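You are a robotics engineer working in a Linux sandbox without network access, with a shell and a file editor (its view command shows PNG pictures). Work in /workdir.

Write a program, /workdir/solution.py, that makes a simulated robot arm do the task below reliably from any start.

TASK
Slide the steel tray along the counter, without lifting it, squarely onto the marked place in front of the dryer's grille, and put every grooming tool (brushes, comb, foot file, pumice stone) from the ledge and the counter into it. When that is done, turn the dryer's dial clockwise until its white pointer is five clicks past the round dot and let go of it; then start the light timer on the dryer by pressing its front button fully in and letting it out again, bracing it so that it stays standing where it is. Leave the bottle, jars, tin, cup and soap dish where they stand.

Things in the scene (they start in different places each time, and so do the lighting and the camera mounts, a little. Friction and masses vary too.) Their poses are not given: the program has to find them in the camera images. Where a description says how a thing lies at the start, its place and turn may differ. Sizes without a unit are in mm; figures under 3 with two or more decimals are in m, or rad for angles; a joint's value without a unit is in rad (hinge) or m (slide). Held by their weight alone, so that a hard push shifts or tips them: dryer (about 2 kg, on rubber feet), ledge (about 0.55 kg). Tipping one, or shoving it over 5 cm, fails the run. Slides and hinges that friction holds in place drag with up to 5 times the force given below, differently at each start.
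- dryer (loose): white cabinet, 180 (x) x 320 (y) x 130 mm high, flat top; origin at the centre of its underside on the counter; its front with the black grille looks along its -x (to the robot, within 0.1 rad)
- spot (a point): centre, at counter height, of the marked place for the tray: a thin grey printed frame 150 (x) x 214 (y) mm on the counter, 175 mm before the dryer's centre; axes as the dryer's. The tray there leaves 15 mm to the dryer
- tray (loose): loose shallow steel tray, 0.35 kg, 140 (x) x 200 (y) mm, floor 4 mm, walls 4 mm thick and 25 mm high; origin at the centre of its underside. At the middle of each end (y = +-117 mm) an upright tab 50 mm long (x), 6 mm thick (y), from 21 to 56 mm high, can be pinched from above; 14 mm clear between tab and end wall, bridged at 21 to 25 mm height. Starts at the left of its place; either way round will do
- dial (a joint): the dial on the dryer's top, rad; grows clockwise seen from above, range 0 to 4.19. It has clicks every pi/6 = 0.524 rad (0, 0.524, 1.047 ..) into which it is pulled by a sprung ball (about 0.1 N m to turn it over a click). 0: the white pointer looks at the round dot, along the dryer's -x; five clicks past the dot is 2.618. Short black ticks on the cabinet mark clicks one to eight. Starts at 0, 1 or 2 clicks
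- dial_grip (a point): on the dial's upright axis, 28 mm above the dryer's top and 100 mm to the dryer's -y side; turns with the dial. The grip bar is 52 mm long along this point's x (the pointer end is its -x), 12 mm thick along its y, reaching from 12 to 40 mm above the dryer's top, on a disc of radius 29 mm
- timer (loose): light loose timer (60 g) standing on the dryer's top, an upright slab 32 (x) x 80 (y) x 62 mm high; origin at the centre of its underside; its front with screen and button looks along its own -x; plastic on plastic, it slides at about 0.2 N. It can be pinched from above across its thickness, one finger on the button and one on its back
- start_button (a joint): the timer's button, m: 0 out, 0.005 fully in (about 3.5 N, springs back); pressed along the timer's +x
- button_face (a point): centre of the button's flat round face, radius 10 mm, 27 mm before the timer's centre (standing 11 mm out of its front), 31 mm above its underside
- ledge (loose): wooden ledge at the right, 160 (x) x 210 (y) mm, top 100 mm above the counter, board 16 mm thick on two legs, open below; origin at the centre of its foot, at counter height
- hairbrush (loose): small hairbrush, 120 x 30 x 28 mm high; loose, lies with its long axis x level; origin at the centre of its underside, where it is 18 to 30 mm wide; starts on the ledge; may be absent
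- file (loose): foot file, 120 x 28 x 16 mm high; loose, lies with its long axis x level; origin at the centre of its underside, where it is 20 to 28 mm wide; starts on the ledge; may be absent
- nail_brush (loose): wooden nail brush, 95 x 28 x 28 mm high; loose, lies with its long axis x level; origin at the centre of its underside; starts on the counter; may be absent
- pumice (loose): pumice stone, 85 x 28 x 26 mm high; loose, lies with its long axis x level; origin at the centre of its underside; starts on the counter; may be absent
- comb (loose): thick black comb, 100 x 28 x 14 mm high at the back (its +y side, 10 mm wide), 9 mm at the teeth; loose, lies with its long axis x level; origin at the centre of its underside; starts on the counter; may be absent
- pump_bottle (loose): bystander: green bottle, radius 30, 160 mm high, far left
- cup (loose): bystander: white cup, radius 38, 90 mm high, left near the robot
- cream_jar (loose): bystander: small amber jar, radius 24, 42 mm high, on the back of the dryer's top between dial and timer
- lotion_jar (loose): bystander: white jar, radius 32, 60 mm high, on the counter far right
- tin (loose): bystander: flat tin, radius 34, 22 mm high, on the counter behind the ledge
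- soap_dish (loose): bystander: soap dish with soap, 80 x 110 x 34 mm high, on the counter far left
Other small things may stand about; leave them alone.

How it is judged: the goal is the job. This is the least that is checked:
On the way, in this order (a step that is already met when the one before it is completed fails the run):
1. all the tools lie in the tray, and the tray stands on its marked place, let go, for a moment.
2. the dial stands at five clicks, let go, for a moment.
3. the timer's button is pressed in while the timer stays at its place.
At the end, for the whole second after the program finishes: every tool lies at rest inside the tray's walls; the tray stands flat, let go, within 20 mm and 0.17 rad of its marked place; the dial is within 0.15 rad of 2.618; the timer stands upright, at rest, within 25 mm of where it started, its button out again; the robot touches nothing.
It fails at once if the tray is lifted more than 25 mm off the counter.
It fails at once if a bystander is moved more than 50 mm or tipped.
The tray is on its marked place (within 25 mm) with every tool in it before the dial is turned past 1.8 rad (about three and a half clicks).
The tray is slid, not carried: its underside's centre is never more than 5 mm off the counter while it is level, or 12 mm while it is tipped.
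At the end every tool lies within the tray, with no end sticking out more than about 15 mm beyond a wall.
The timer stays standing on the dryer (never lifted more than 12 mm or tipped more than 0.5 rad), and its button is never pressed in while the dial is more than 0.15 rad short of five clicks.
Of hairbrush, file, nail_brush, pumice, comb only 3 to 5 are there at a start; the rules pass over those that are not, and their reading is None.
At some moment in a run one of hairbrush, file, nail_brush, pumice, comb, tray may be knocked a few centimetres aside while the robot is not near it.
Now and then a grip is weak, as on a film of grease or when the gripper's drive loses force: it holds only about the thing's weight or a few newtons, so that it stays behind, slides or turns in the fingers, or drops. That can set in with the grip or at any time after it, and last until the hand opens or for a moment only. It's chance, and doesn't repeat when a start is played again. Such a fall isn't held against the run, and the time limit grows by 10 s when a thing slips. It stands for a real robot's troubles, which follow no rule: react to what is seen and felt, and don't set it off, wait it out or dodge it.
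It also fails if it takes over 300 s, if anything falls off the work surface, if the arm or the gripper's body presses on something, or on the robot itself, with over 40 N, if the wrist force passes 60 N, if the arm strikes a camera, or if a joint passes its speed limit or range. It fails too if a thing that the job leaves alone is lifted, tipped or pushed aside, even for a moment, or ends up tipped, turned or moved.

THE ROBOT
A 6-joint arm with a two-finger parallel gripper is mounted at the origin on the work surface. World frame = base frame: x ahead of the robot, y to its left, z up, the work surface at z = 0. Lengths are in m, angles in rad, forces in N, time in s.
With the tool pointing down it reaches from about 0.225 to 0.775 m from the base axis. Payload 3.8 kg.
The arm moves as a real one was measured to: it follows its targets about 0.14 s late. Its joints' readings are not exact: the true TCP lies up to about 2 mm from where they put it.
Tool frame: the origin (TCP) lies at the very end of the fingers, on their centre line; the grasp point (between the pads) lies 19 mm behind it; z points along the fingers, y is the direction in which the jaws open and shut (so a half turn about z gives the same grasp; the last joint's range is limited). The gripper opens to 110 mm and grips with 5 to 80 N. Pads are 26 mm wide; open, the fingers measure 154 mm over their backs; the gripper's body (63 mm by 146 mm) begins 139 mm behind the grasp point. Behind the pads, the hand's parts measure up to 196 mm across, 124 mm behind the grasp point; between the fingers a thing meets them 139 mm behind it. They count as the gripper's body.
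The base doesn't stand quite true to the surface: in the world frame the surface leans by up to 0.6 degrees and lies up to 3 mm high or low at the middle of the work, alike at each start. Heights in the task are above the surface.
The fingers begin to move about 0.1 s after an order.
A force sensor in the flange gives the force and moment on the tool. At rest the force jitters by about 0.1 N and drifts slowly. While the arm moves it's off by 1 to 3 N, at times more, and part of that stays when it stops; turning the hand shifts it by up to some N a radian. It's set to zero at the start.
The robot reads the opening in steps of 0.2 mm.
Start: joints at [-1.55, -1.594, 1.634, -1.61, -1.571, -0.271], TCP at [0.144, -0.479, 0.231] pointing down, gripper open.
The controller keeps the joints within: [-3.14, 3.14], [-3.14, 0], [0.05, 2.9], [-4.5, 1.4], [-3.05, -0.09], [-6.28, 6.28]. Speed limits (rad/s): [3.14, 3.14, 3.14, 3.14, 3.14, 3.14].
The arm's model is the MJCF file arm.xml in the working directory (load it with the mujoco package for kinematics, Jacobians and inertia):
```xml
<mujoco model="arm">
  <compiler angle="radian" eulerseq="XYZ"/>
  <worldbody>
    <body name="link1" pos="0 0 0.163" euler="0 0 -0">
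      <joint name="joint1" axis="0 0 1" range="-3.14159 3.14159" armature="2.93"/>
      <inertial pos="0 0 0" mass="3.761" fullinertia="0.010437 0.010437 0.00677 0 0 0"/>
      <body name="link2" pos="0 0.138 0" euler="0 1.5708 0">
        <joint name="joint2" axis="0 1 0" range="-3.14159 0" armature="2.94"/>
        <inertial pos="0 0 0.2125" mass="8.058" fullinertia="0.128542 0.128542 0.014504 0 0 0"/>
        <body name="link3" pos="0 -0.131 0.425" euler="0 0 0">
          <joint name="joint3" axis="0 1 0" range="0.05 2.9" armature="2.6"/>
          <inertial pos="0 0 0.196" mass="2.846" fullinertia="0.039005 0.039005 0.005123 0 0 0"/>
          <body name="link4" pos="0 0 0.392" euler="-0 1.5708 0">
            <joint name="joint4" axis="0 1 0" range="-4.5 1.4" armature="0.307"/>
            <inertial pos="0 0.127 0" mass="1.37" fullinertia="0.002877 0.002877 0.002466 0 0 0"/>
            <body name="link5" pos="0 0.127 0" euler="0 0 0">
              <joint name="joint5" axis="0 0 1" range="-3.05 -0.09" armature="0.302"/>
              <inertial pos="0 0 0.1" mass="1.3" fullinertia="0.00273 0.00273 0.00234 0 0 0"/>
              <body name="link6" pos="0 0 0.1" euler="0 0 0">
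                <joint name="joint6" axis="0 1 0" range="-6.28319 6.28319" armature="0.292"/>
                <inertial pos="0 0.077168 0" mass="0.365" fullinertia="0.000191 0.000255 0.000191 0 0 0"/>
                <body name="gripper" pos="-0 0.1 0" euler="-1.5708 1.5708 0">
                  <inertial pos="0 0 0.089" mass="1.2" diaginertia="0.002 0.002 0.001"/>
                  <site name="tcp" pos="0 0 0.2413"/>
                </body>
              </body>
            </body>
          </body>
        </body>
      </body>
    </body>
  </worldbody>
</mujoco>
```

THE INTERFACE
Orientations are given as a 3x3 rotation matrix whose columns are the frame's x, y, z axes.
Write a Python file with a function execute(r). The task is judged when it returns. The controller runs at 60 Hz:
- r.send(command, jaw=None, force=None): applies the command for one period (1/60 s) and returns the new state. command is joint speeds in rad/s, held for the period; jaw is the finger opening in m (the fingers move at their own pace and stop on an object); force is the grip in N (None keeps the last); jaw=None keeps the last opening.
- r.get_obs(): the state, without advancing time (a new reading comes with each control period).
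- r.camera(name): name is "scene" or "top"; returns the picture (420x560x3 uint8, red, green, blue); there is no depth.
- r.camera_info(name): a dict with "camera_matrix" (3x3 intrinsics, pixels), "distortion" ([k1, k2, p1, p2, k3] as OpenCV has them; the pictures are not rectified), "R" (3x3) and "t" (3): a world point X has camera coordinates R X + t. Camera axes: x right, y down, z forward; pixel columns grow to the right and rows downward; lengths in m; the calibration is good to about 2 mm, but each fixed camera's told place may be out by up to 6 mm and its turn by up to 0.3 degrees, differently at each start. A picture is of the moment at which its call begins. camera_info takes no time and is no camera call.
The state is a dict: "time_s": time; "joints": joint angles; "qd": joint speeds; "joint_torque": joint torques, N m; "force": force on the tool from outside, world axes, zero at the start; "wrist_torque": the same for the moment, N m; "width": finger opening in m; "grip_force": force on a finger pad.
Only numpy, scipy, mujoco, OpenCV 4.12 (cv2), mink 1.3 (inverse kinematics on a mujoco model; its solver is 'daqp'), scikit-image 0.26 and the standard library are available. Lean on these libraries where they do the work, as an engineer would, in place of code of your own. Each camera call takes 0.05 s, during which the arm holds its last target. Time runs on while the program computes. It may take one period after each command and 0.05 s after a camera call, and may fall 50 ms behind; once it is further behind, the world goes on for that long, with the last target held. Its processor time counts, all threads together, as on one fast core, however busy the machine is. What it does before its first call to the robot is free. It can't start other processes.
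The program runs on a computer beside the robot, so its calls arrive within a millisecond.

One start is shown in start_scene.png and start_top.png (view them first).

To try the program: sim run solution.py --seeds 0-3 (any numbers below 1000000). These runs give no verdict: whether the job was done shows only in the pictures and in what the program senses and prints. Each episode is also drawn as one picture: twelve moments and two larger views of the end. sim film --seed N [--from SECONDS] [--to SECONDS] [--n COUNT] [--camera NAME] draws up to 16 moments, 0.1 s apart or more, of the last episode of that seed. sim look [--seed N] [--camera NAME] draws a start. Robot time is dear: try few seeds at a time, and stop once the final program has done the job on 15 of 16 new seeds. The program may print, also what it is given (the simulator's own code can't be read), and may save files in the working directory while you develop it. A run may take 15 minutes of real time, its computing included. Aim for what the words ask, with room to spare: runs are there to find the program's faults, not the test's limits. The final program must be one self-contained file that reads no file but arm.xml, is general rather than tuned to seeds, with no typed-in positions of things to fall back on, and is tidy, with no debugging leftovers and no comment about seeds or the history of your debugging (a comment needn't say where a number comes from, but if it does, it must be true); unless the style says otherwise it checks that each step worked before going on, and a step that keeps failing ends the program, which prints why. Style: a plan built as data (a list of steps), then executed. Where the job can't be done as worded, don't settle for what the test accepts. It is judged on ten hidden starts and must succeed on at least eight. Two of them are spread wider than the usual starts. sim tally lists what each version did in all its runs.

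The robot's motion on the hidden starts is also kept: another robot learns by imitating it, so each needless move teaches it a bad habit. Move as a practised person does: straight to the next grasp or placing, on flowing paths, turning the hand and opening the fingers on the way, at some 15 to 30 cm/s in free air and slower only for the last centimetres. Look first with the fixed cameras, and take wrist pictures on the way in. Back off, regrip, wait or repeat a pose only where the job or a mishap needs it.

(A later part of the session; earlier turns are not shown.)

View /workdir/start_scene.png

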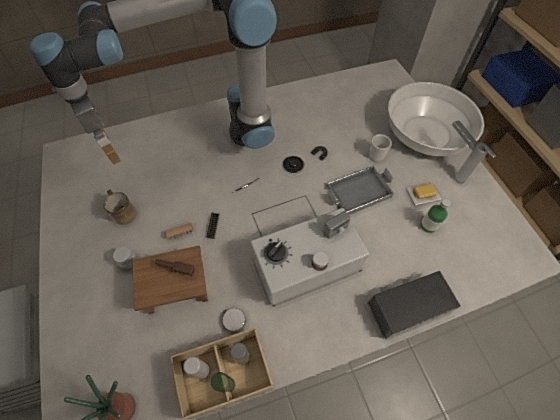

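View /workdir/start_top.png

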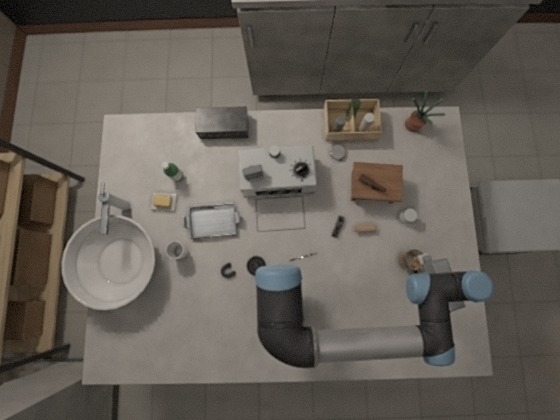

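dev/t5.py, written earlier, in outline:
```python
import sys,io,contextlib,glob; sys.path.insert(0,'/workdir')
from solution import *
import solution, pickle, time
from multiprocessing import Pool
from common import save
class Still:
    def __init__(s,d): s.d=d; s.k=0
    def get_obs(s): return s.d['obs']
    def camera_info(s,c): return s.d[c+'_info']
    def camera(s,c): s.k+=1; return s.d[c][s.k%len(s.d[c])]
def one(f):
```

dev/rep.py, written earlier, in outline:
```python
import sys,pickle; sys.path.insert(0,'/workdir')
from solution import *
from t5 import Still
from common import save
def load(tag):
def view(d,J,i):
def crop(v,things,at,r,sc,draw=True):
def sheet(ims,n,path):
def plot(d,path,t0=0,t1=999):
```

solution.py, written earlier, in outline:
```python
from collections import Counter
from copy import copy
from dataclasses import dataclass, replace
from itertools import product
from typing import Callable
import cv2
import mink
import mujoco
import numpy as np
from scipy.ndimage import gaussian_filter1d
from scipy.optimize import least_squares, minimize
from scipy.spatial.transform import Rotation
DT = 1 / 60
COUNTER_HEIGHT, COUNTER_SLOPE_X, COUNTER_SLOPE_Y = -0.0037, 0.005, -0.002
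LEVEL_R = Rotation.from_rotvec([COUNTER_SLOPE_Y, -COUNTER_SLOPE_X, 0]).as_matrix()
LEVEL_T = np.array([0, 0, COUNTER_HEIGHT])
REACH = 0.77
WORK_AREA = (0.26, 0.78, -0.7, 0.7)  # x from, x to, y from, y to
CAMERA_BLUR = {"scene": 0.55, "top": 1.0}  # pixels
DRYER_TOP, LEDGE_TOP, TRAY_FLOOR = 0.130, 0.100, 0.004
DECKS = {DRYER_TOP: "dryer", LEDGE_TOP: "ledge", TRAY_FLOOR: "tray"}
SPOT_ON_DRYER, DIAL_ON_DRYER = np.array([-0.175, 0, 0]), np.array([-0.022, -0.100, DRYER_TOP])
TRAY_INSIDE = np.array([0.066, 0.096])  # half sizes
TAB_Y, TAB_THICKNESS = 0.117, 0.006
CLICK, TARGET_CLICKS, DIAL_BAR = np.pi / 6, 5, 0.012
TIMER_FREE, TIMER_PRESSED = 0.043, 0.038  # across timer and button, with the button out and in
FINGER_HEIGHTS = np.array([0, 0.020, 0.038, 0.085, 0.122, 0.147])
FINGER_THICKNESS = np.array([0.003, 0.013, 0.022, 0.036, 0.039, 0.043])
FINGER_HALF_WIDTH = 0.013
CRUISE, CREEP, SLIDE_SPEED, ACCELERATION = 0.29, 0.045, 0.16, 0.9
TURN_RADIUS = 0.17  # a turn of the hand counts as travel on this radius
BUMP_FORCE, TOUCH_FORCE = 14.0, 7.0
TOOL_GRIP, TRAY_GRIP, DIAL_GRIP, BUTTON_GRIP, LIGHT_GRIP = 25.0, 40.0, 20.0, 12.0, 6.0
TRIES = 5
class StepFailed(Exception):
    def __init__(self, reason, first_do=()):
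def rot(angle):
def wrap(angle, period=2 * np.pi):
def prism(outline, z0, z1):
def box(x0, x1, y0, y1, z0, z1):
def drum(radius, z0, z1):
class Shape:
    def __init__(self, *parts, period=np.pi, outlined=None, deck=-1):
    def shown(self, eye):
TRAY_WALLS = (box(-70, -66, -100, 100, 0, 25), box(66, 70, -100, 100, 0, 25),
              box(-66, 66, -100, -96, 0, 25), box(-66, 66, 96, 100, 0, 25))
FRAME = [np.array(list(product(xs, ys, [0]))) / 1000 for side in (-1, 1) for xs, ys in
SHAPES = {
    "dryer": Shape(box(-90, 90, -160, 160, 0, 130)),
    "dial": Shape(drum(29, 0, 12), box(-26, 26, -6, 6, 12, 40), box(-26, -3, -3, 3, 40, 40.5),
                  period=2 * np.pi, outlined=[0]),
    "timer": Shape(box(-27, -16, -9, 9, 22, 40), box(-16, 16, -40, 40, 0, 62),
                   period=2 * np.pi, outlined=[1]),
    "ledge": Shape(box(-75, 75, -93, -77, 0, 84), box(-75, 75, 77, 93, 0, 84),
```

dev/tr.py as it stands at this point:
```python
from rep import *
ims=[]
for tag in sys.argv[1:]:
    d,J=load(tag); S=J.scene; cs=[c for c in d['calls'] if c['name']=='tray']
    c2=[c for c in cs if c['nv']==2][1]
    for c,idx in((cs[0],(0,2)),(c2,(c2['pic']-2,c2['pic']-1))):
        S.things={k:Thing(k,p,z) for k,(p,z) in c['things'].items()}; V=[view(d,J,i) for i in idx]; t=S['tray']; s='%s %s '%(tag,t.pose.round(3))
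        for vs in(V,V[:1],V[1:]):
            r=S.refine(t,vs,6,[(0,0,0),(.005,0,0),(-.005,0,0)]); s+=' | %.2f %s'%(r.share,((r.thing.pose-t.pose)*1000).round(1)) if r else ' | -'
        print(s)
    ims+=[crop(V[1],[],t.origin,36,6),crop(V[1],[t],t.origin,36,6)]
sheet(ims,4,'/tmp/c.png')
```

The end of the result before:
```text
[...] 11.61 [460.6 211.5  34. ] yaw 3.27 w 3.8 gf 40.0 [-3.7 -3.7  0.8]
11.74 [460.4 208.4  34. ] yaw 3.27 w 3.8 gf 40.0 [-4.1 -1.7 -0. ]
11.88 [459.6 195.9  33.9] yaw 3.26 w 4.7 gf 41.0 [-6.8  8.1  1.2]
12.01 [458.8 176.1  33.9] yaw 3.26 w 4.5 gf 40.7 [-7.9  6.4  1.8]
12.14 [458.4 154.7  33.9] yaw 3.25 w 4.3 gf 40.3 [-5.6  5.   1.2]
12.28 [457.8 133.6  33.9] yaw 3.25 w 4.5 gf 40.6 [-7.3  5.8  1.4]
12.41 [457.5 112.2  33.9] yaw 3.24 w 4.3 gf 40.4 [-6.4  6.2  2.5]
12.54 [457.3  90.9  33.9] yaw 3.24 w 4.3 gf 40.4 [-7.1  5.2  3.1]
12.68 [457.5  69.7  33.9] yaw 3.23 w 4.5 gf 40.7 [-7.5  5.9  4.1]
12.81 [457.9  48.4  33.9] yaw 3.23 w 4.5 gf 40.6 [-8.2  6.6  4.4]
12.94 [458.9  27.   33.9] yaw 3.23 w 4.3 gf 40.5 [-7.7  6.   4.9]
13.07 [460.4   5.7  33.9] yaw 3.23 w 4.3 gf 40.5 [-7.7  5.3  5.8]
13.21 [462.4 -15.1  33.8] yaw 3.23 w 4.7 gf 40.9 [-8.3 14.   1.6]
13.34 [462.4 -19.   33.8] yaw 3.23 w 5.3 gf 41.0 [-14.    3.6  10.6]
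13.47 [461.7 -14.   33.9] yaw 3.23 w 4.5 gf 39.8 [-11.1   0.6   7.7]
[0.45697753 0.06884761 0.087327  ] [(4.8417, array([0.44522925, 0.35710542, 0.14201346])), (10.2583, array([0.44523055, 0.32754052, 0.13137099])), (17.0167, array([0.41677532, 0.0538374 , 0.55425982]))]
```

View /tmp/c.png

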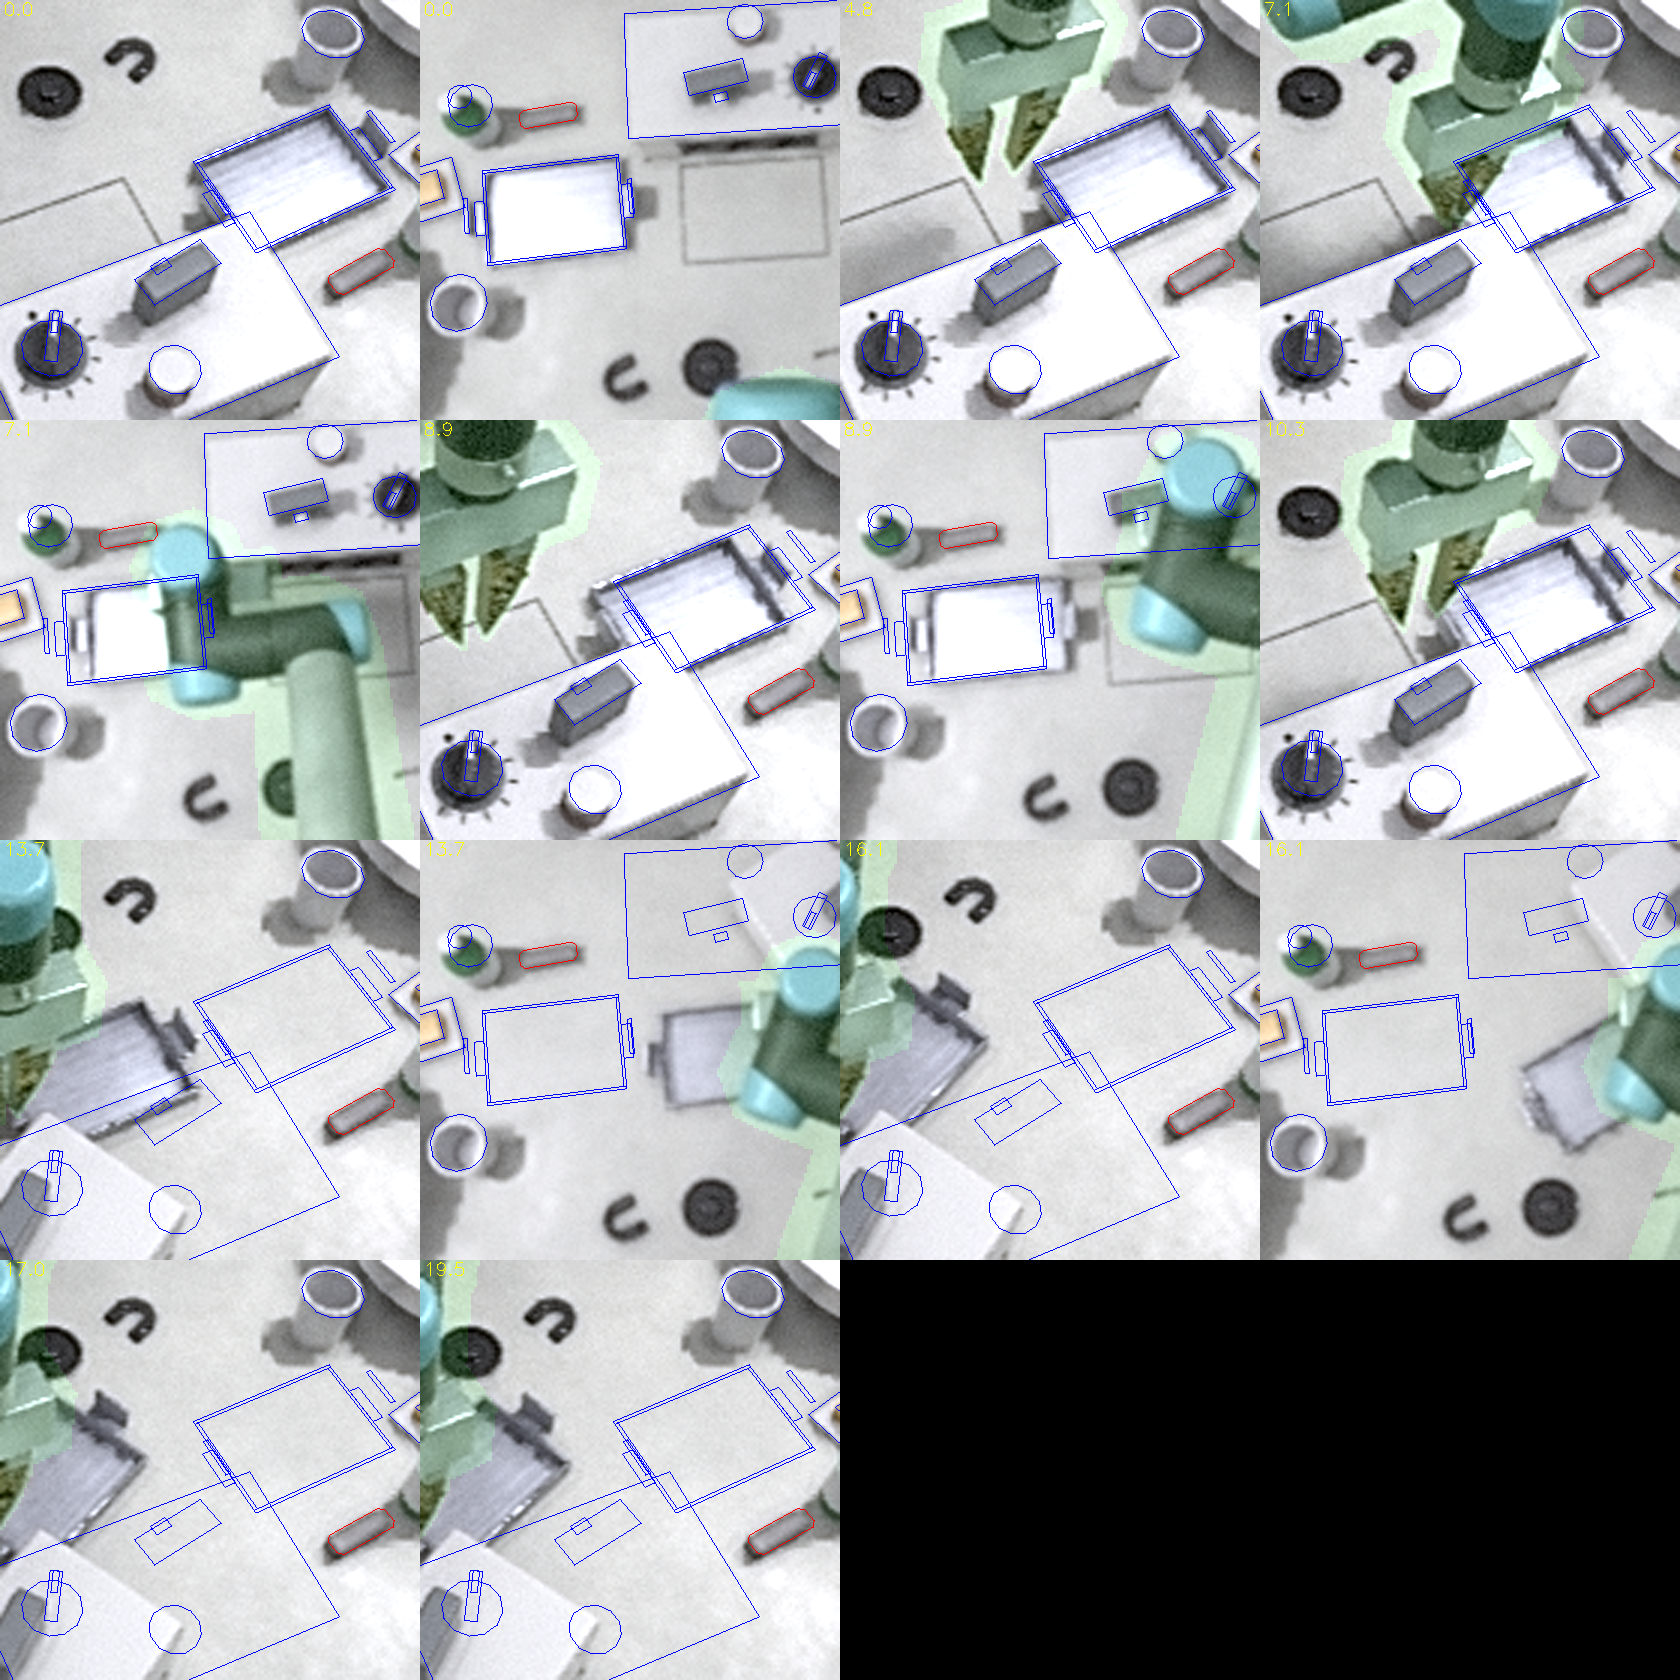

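```bash
cd /workdir && cat dev/grab.py; sim run dev/grab.py --seeds 20-59 | tail -5; ls data | wc -l
```

```text
import numpy as np, pickle, time, os
def execute(r):
    d={'obs':r.get_obs()}
    for c in ('scene','top'):
        d[c]=[r.camera(c) for _ in range(4)]
        d[c+'_info']=r.camera_info(c)
    n=len(os.listdir('/workdir/data'))
    pickle.dump(d,open('/workdir/data/g%03d.pkl'%n,'wb'))
seed 58: ran (1.7 s)
  peaks (forces smoothed over 0.04 s; joint_speed as a share of its limit): {'wrist_N': 0.03, 'joint_speed': 0.0}
seed 59: ran (1.7 s)
  peaks (forces smoothed over 0.04 s; joint_speed as a share of its limit): {'wrist_N': 0.03, 'joint_speed': 0.0}
40 run
72
```

```bash
cd /workdir && export OPENBLAS_NUM_THREADS=1 OMP_NUM_THREADS=1; cat > dev/st.py <<'E'
import sys,glob,pickle,time; sys.path.insert(0,'/workdir')
from solution import *
from t5 import Still
from multiprocessing import Pool
def one(f):
    d=pickle.load(open(f,'rb')); J=Job(Still(d)); V=J.look(shots=2); S=J.scene; rows=[]; ft=Scene.find_tool
    def ft2(s,name,views,levels,area,accept):
        def acc(r):
            a=accept(r); r0=s.refine(r.thing,views,0); pv=[s.refine(r.thing,[v],0) for v in views]
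            if r0 and has_tool_colours(r) and r.gain>200: rows.append((f[-8:-4],name,a,r.thing.pose,r.share,r0.share,r0.gain,[p.share if p else np.nan for p in pv],r.colours.mean(1),warmth(r.colours)))
            return a
        return ft(s,name,views,levels,area,acc)
    Scene.find_tool=ft2
    try: S.survey(V,J.arm.hand())
    finally: Scene.find_tool=ft
    return f,rows,S,V
if __name__=='__main__':
    R=Pool(4).map(one,sorted(glob.glob('data/[gr]*.pkl')))
    for _,_,S,_ in R: S.last_seen={}
    pickle.dump(R,open('/tmp/st.pkl','wb'))
E
time python dev/st.py; cat > /tmp/p.py <<'E'
import sys,pickle; sys.path.insert(0,'/workdir'); sys.path.insert(0,'/workdir/dev')
from solution import *
R=pickle.load(open('/tmp/st.pkl','rb'))
rows=[r for x in R for r in x[1]]
for n in TOOLS:
    rr=sorted([r for r in rows if r[1]==n],key=lambda r:r[5]); print(n,len(rr),'accepted',sum(r[2] for r in rr))
    k=0
    for r in rr:
        if r[5]>.22: 
            print('  ',r[0],r[2],r[3].round(2),'%.2f %.2f %d'%r[4:7],np.round(r[7],2),r[8].round(2),r[9].round(2)); k+=r[2]
        if k>=7: break
for n in R[0][2].things.keys()|set(TOOLS):
    P=np.array([x[2][n].pose for x in R if n in x[2].things]); print(n,len(P),np.sort(P[:,0])[[0,1,2,-3,-2,-1]].round(2),np.sort(P[:,1])[[0,1,2,-3,-2,-1]].round(2))
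print([len(x[2].tools) for x in R])
E
python /tmp/p.py
```

```text
file 63 accepted 60
   g057 True [ 0.5  -0.23  2.71] 0.41 0.40 1021 [0.39 0.41] [0.95 0.59] [-0.    0.02]
   3229 True [ 0.57 -0.32  6.03] 0.48 0.45 1639 [0.44 0.46] [1.14 0.75] [0.01 0.04]
   4623 True [ 0.54 -0.43  0.23] 0.47 0.46 1646 [0.42 0.52] [1.21 0.74] [0.02 0.05]
   g050 True [ 0.46 -0.42  6.08] 0.50 0.47 1704 [0.49 0.41] [1.06 0.79] [0.01 0.03]
   g033 True [ 0.47 -0.31  6.05] 0.49 0.47 1470 [0.42 0.59] [1.  0.7] [-0.01  0.02]
   8228 True [ 0.5  -0.41  2.58] 0.48 0.47 1817 [0.42 0.57] [1.3  0.85] [-0.01  0.02]
   g013 True [ 0.57 -0.4   0.04] 0.50 0.47 2069 [0.46 0.5 ] [1.35 0.91] [0.   0.03]
hairbrush 67 accepted 63
   g033 False [ 0.5  -0.26  3.33] 0.17 0.27 589 [0.28 0.24] [0.65 0.54] [0.15 0.16]
   g033 True [ 0.48 -0.4   6.  ] 0.35 0.35 1240 [0.27 0.64] [0.56 0.72] [0.08 0.06]
   g039 True [ 0.61 -0.31  2.69] 0.39 0.36 1016 [0.36 0.37] [0.72 0.47] [0.2  0.18]
   g057 True [ 0.44 -0.33  5.82] 0.38 0.36 905 [0.37 0.34] [0.39 0.41] [0.14 0.14]
   6659 True [ 0.49 -0.22  6.18] 0.37 0.36 726 [0.34 0.4 ] [0.37 0.38] [0.17 0.17]
   g004 True [ 0.55 -0.44  9.1 ] 0.43 0.37 573 [0.36 0.38] [0.45 0.45] [0.18 0.17]
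   g012 True [ 0.59 -0.33  6.38] 0.40 0.37 861 [0.24 0.62] [0.43 0.43] [0.16 0.17]
   g016 True [ 0.55 -0.4   6.55] 0.36 0.38 706 [0.28 0.56] [0.47 0.48] [0.15 0.15]
comb 58 accepted 57
   g050 False [ 0.33 -0.39  1.87] 0.37 0.33 595 [0.35 0.31] [0.36] [0.03]
   g055 True [ 0.37 -0.35  2.04] 0.50 0.50 878 [0.48 0.52] [0.53] [0.02]
   g051 True [ 0.4  -0.26  1.21] 0.52 0.51 942 [0.55 0.47] [0.39] [0.02]
   g009 True [ 0.31 -0.37  0.26] 0.53 0.53 1809 [0.57 0.47] [0.46] [0.01]
   g000 True [ 0.35 -0.24  3.06] 0.54 0.53 1665 [0.51 0.57] [0.29] [0.02]
   6010 True [ 0.35 -0.24  3.06] 0.54 0.54 1675 [0.52 0.57] [0.3] [0.02]
   4623 True [ 0.32 -0.28  1.29] 0.57 0.57 1732 [0.48 0.66] [0.27] [0.02]
   8228 True [ 0.36 -0.31  0.99] 0.57 0.57 1862 [0.56 0.58] [0.34] [0.02]
pumice 61 accepted 55
   2541 False [0.33 0.53 0.34] 0.30 0.24 286 [0.05 0.36] [0.69] [0.]
   g049 False [0.27 0.49 0.09] 0.44 0.33 539 [0.15 0.46] [0.65] [0.01]
   g012 False [0.26 0.5  0.08] 0.34 0.34 329 [0.12 0.42] [0.64] [0.]
   3473 True [0.25 0.56 0.23] 0.46 0.37 847 [0.4  0.35] [0.51] [0.01]
   g008 False [ 0.25  0.5  -0.01] 0.40 0.38 614 [0.2 0.5] [0.63] [0.]
   g050 True [0.6  0.22 0.23] 0.46 0.47 933 [0.48 0.47] [0.68] [0.01]
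   5740 True [ 0.39 -0.18 -0.14] 0.51 0.49 1115 [0.43 0.57] [0.69] [0.01]
   g054 True [ 0.42 -0.26  0.41] 0.50 0.49 1033 [0.47 0.54] [0.79] [-0.]
   g001 True [ 0.39 -0.18 -0.14] 0.51 0.50 1120 [0.43 0.58] [0.69] [0.01]
   3229 True [0.66 0.28 0.14] 0.52 0.52 709 [0.53 0.51] [0.5] [0.02]
   g056 True [ 0.34 -0.41 -0.01] 0.54 0.54 706 [0.55 0.53] [0.66] [0.01]
nail_brush 61 accepted 58
   4623 True [ 0.25 -0.51  2.5 ] 0.32 0.24 1179 [0.2  0.31] [0.57] [0.09]
   g059 False [ 0.25 -0.53  1.83] 0.27 0.24 636 [0.13 0.45] [0.54] [0.12]
   g050 True [ 0.37 -0.26  0.7 ] 0.34 0.31 647 [0.29 0.34] [0.59] [0.12]
   g014 True [0.64 0.31 0.31] 0.43 0.43 944 [0.5  0.29] [0.64] [0.13]
   g003 True [0.53 0.4  1.21] 0.50 0.49 1508 [0.48 0.5 ] [1.] [0.13]
   g010 True [ 0.33 -0.4   2.99] 0.52 0.52 1612 [0.47 0.61] [1.11] [0.11]
   4347 True [0.53 0.4  1.21] 0.53 0.52 1590 [0.52 0.53] [1.] [0.13]
   g057 True [ 0.56  0.22 -0.04] 0.54 0.53 1021 [0.41 0.66] [1.01] [0.11]
ledge 72 [0.48 0.48 0.48 0.63 0.63 0.64] [-0.45 -0.45 -0.44 -0.23 -0.23 -0.22]
comb 57 [0.3  0.31 0.31 0.61 0.62 0.65] [-0.46 -0.46 -0.44  0.33  0.34  0.4 ]
timer 72 [0.58 0.59 0.6  0.7  0.7  0.7 ] [-0.04 -0.01 -0.    0.2   0.2   0.21]
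tray 72 [0.34 0.35 0.36 0.48 0.49 0.5 ] [0.13 0.17 0.17 0.37 0.39 0.4 ]
hairbrush 59 [0.44 0.44 0.45 0.62 0.62 0.63] [-0.51 -0.48 -0.45 -0.22 -0.2  -0.19]
soap_dish 72 [0.38 0.4  0.41 0.52 0.52 0.53] [0.43 0.45 0.47 0.58 0.58 0.59]
dryer 72 [0.61 0.61 0.61 0.69 0.7  0.7 ] [-0.11 -0.11 -0.09  0.1   0.11  0.13]
cream_jar 72 [0.65 0.66 0.66 0.75 0.75 0.76] [-0.12 -0.11 -0.1   0.09  0.11  0.12]
pumice 55 [0.25 0.31 0.31 0.62 0.63 0.66] [-0.47 -0.46 -0.46  0.4   0.41  0.56]
lotion_jar 72 [0.31 0.32 0.33 0.52 0.52 0.53] [-0.64 -0.63 -0.62 -0.48 -0.47 -0.46]
dial 72 [0.58 0.59 0.59 0.68 0.68 0.68] [-0.21 -0.21 -0.19  0.    0.    0.01]
file 60 [0.46 0.47 0.47 0.61 0.62 0.62] [-0.47 -0.46 -0.44 -0.2  -0.19 -0.19]
cup 72 [0.18 0.2  0.21 0.36 0.36 0.38] [0.1  0.1  0.1  0.46 0.46 0.46]
nail_brush 58 [0.25 0.29 0.31 0.61 0.64 0.64] [-0.51 -0.46 -0.46  0.4   0.42  0.44]
pump_bottle 72 [0.56 0.57 0.57 0.66 0.66 0.68] [0.43 0.43 0.43 0.51 0.51 0.51]
[4, 5, 3, 5, 5, 4, 5, 4, 3, 4, 5, 5, 3, 4, 5, 4, 4, 5, 4, 5, 5, 4, 4, 5, 4, 4, 3, 4, 4, 3, 3, 4, 3, 5, 5, 3, 3, 3, 3, 4, 4, 3, 5, 3, 4, 5, 5, 3, 4, 3, 4, 5, 3, 4, 3, 5, 4, 4, 3, 3, 3, 5, 4, 5, 4, 5, 5, 3, 4, 4, 3, 5]

real	1m6.548s
user	3m55.538s
sys	0m2.890s
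```

```bash
cd /workdir && cat > dev/mon.py <<'E'
import sys,pickle; sys.path.insert(0,'/workdir')
from rep import *
R=pickle.load(open('/tmp/st.pkl','rb'))
R=[x for x in R if x[0][-8:-4] in sys.argv[2:]] if sys.argv[1]=='-' else R[int(sys.argv[1]):int(sys.argv[2])]
ims=[]
for f,_,S,V in R:
  for v in (V if sys.argv[1]=='-' else V[:1]):
    sc=3 if sys.argv[1]=='-' else 1.4
    c=v.camera.project(np.array([.45,-.02,0])).astype(int)-[175,105]
    a=cv2.resize(v.rgb[c[1]:c[1]+210,c[0]:c[0]+340]*190,None,fx=sc,fy=sc,interpolation=cv2.INTER_CUBIC)
    for t in S.things.values():
        if t.name in('dryer','dial'): continue
        fs=t.shape.tops if t.name in TOOLS+('timer',) else t.shape.tops[-1:] if t.name!='tray' else t.shape.tops[1:5]
        for k in fs:
            p=t.to_world(t.shape.corners[t.shape.faces[k]])
            cv2.polylines(a,[((v.camera.project(p)-c+.5)*sc*16-8).astype(np.int32)],1,(255,0,0) if t.name in TOOLS else (0,0,255),1,8,4)
    cv2.putText(a,f[-8:-4]+' %d'%S.clicks,(3,15),0,.6,(255,255,0),2); ims.append(a)
sheet(ims,2 if sys.argv[1]=='-' else 4,'/tmp/c.png')
E
python dev/mon.py 20 40; cp /tmp/c.png /tmp/c1.png;  python dev/mon.py 40 60; cp /tmp/c.png /tmp/c2.png; python dev/mon.py - g050 g033 g014
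```

View /tmp/c1.png

View /tmp/c2.png

View /tmp/c.png

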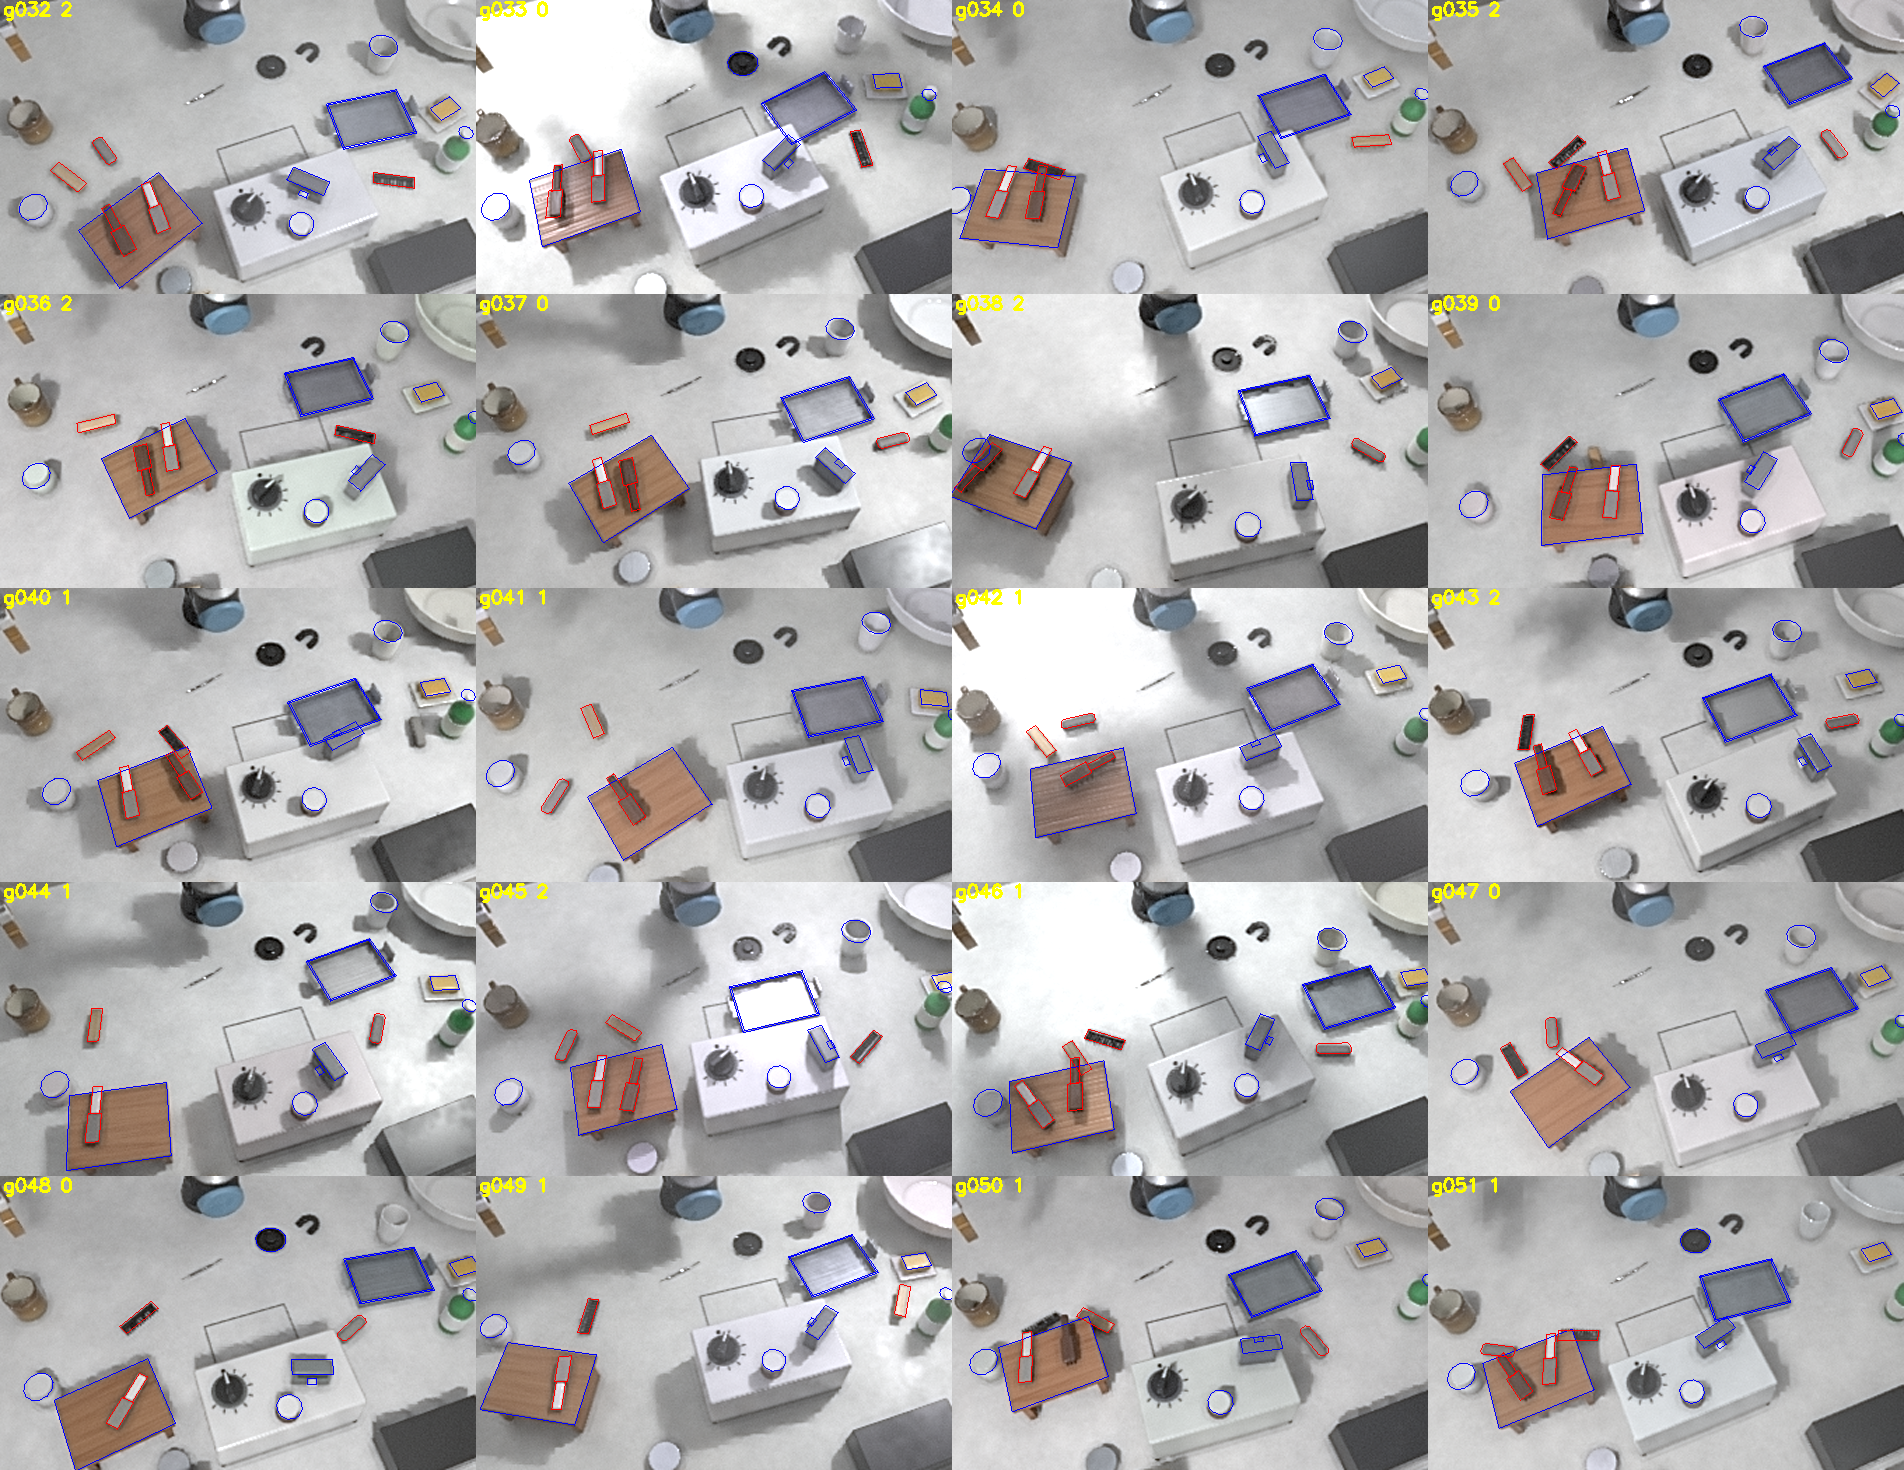

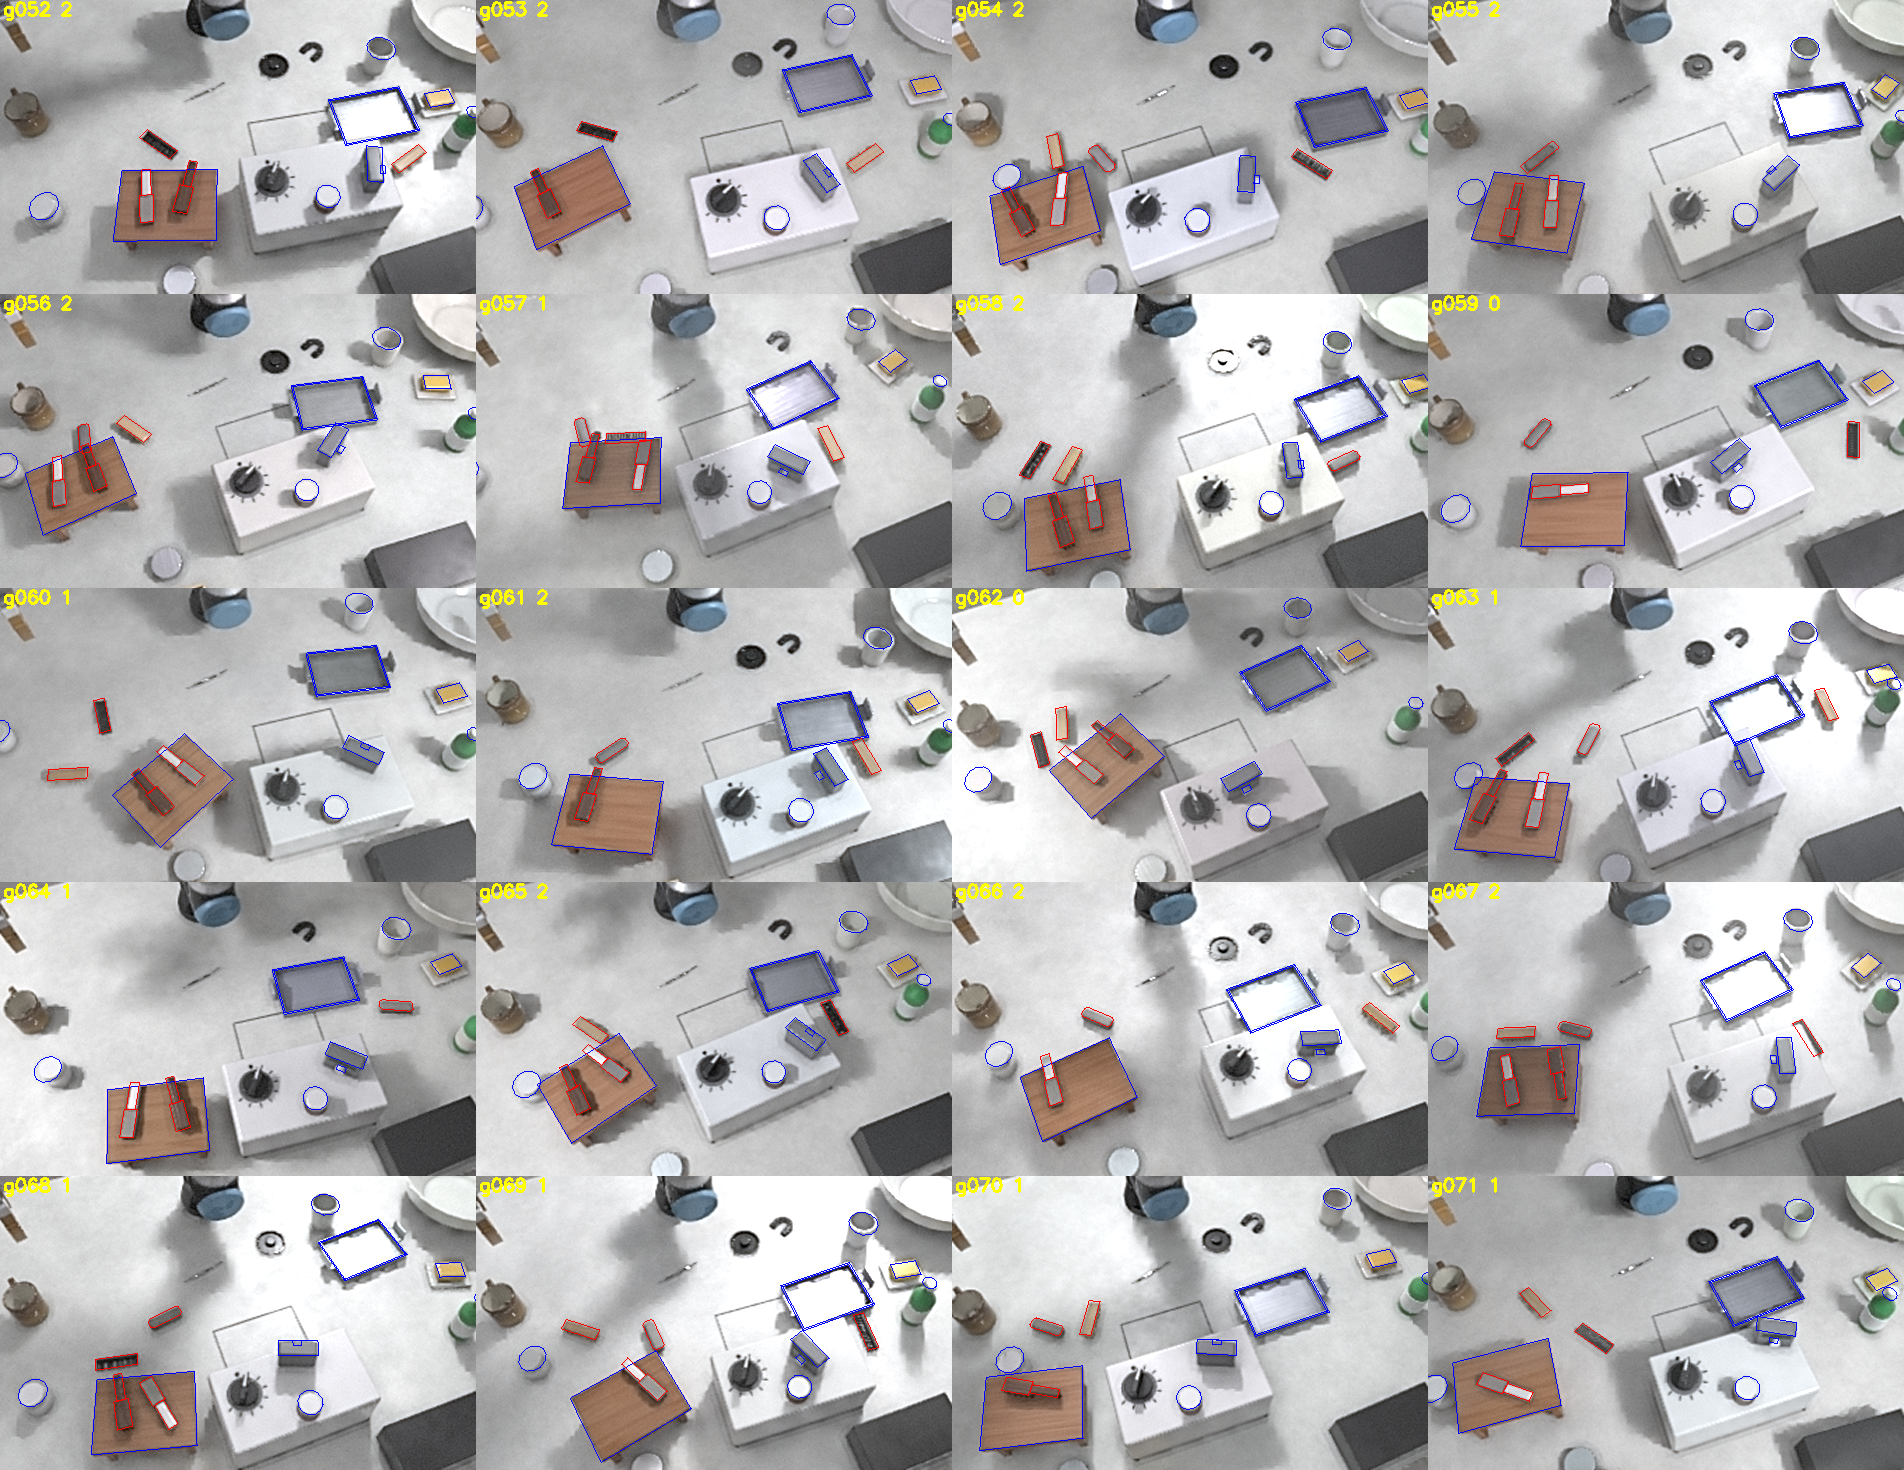

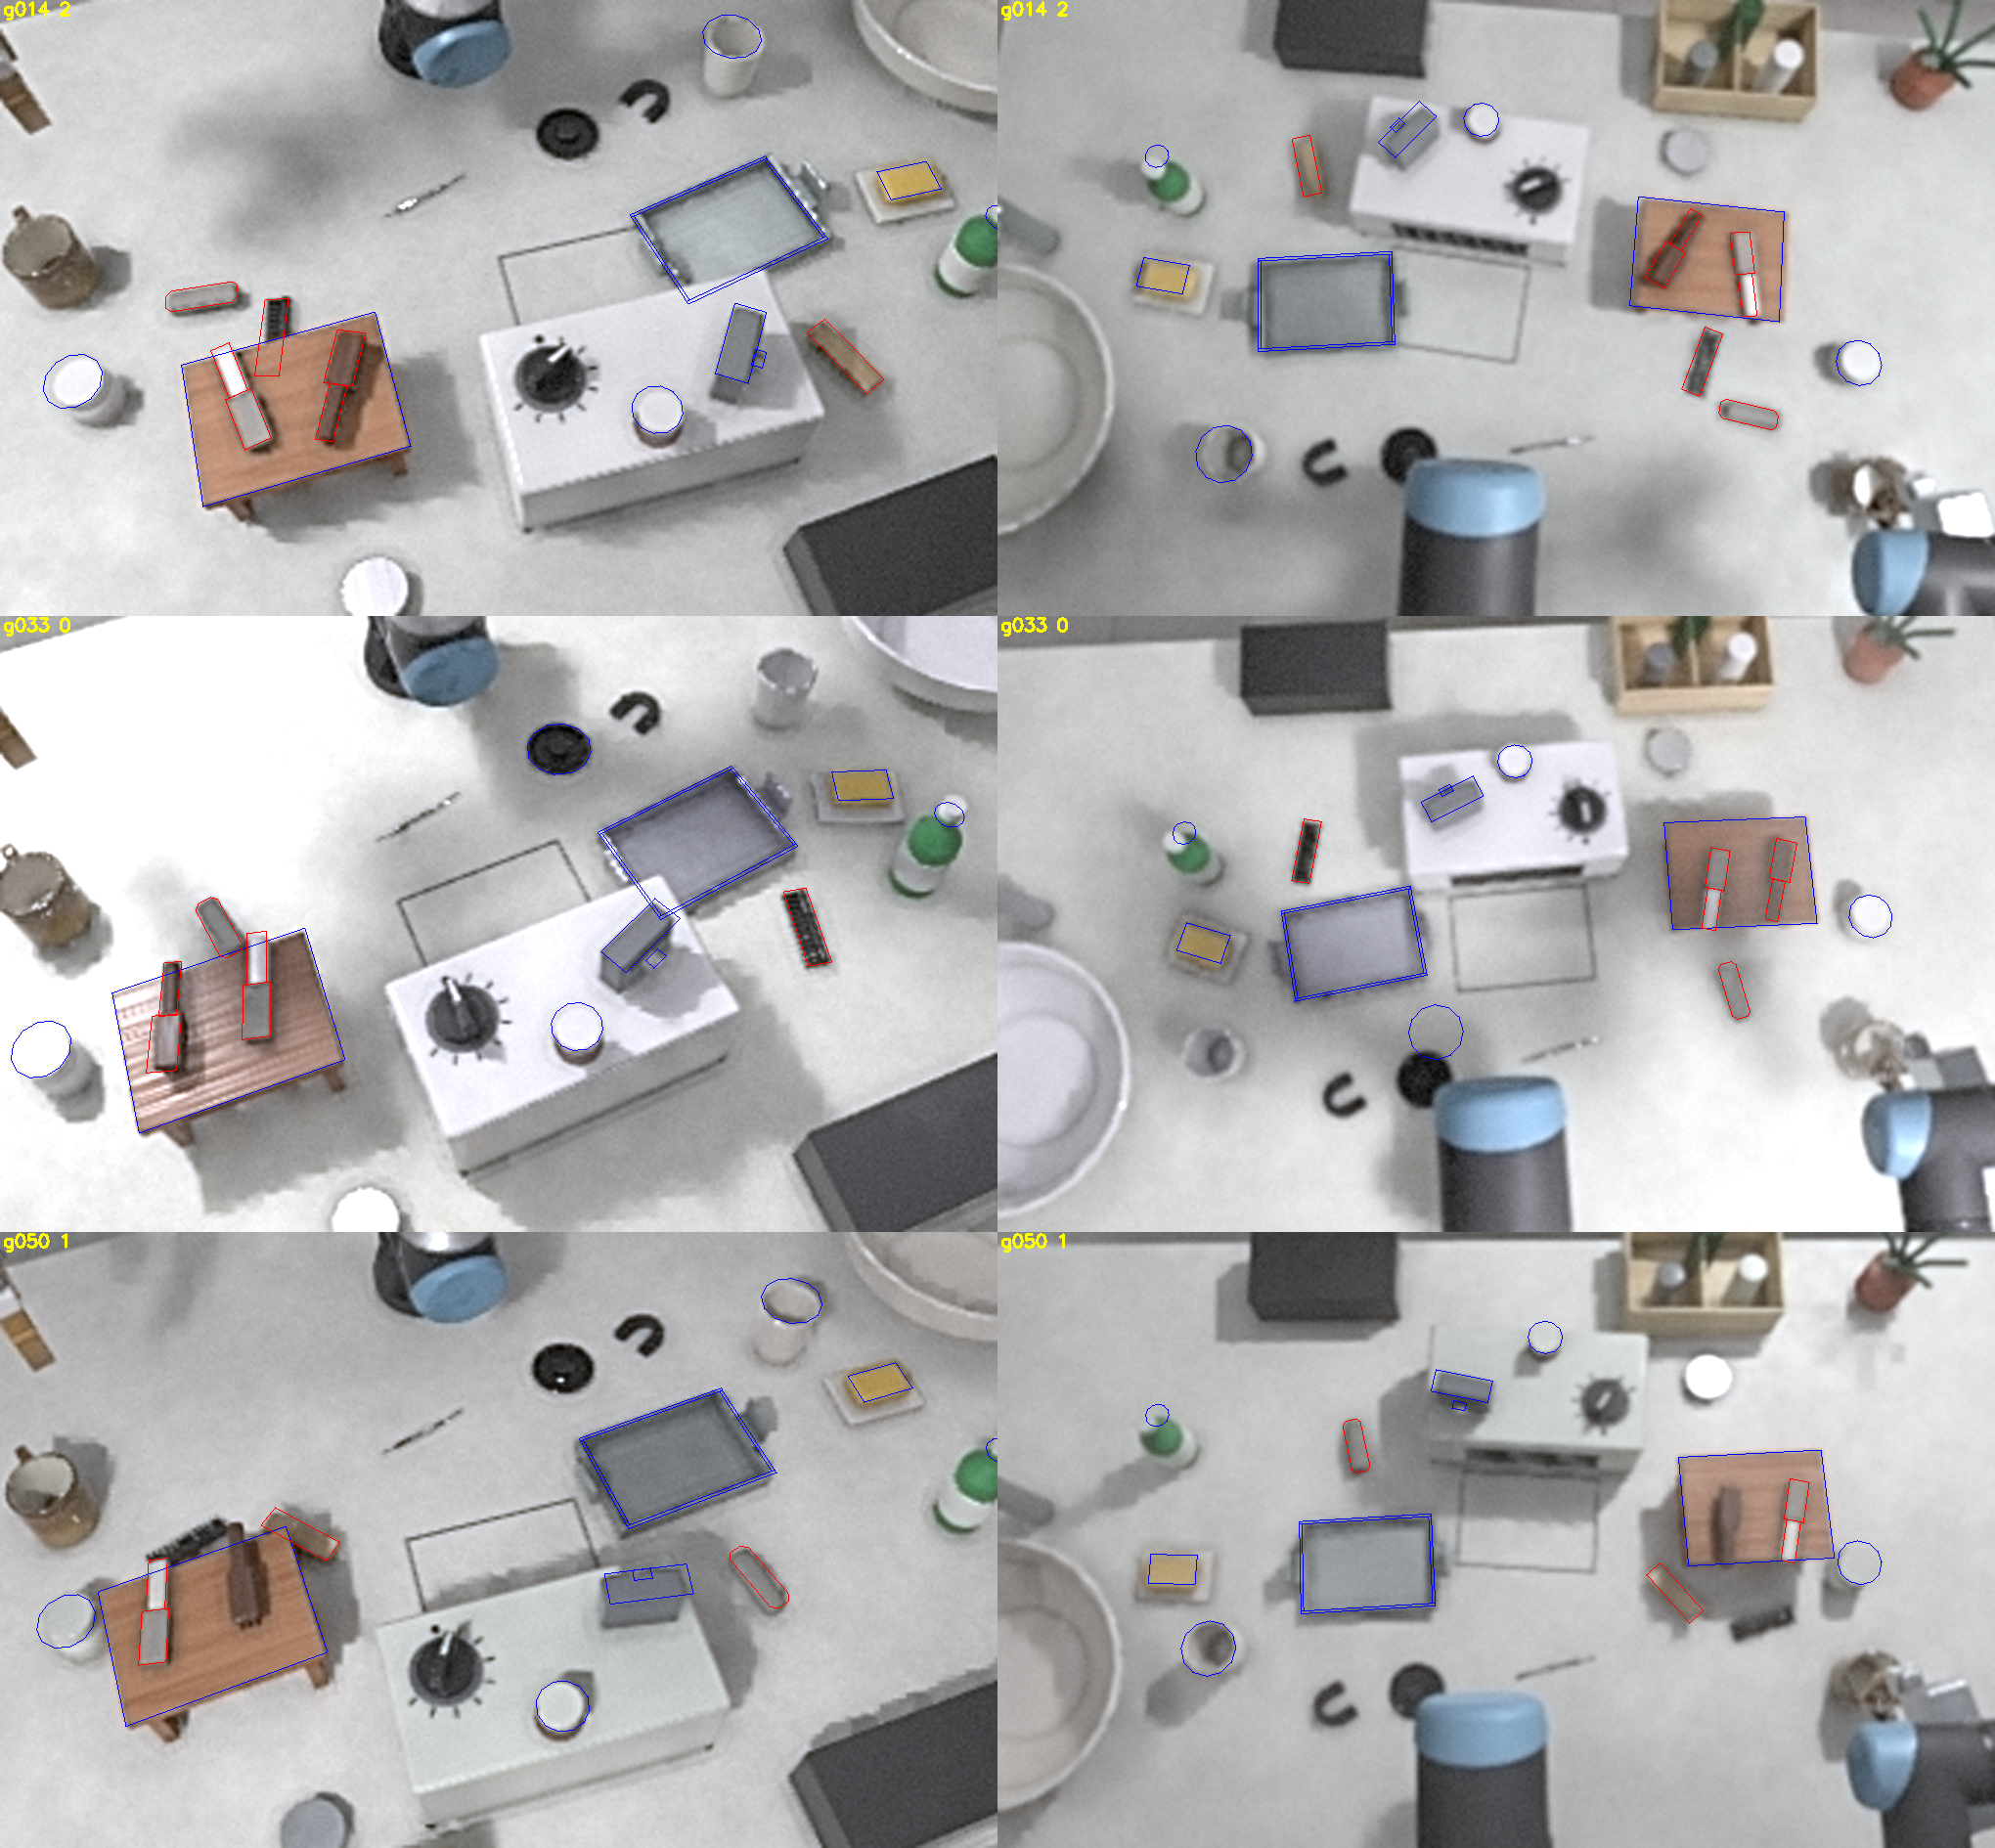

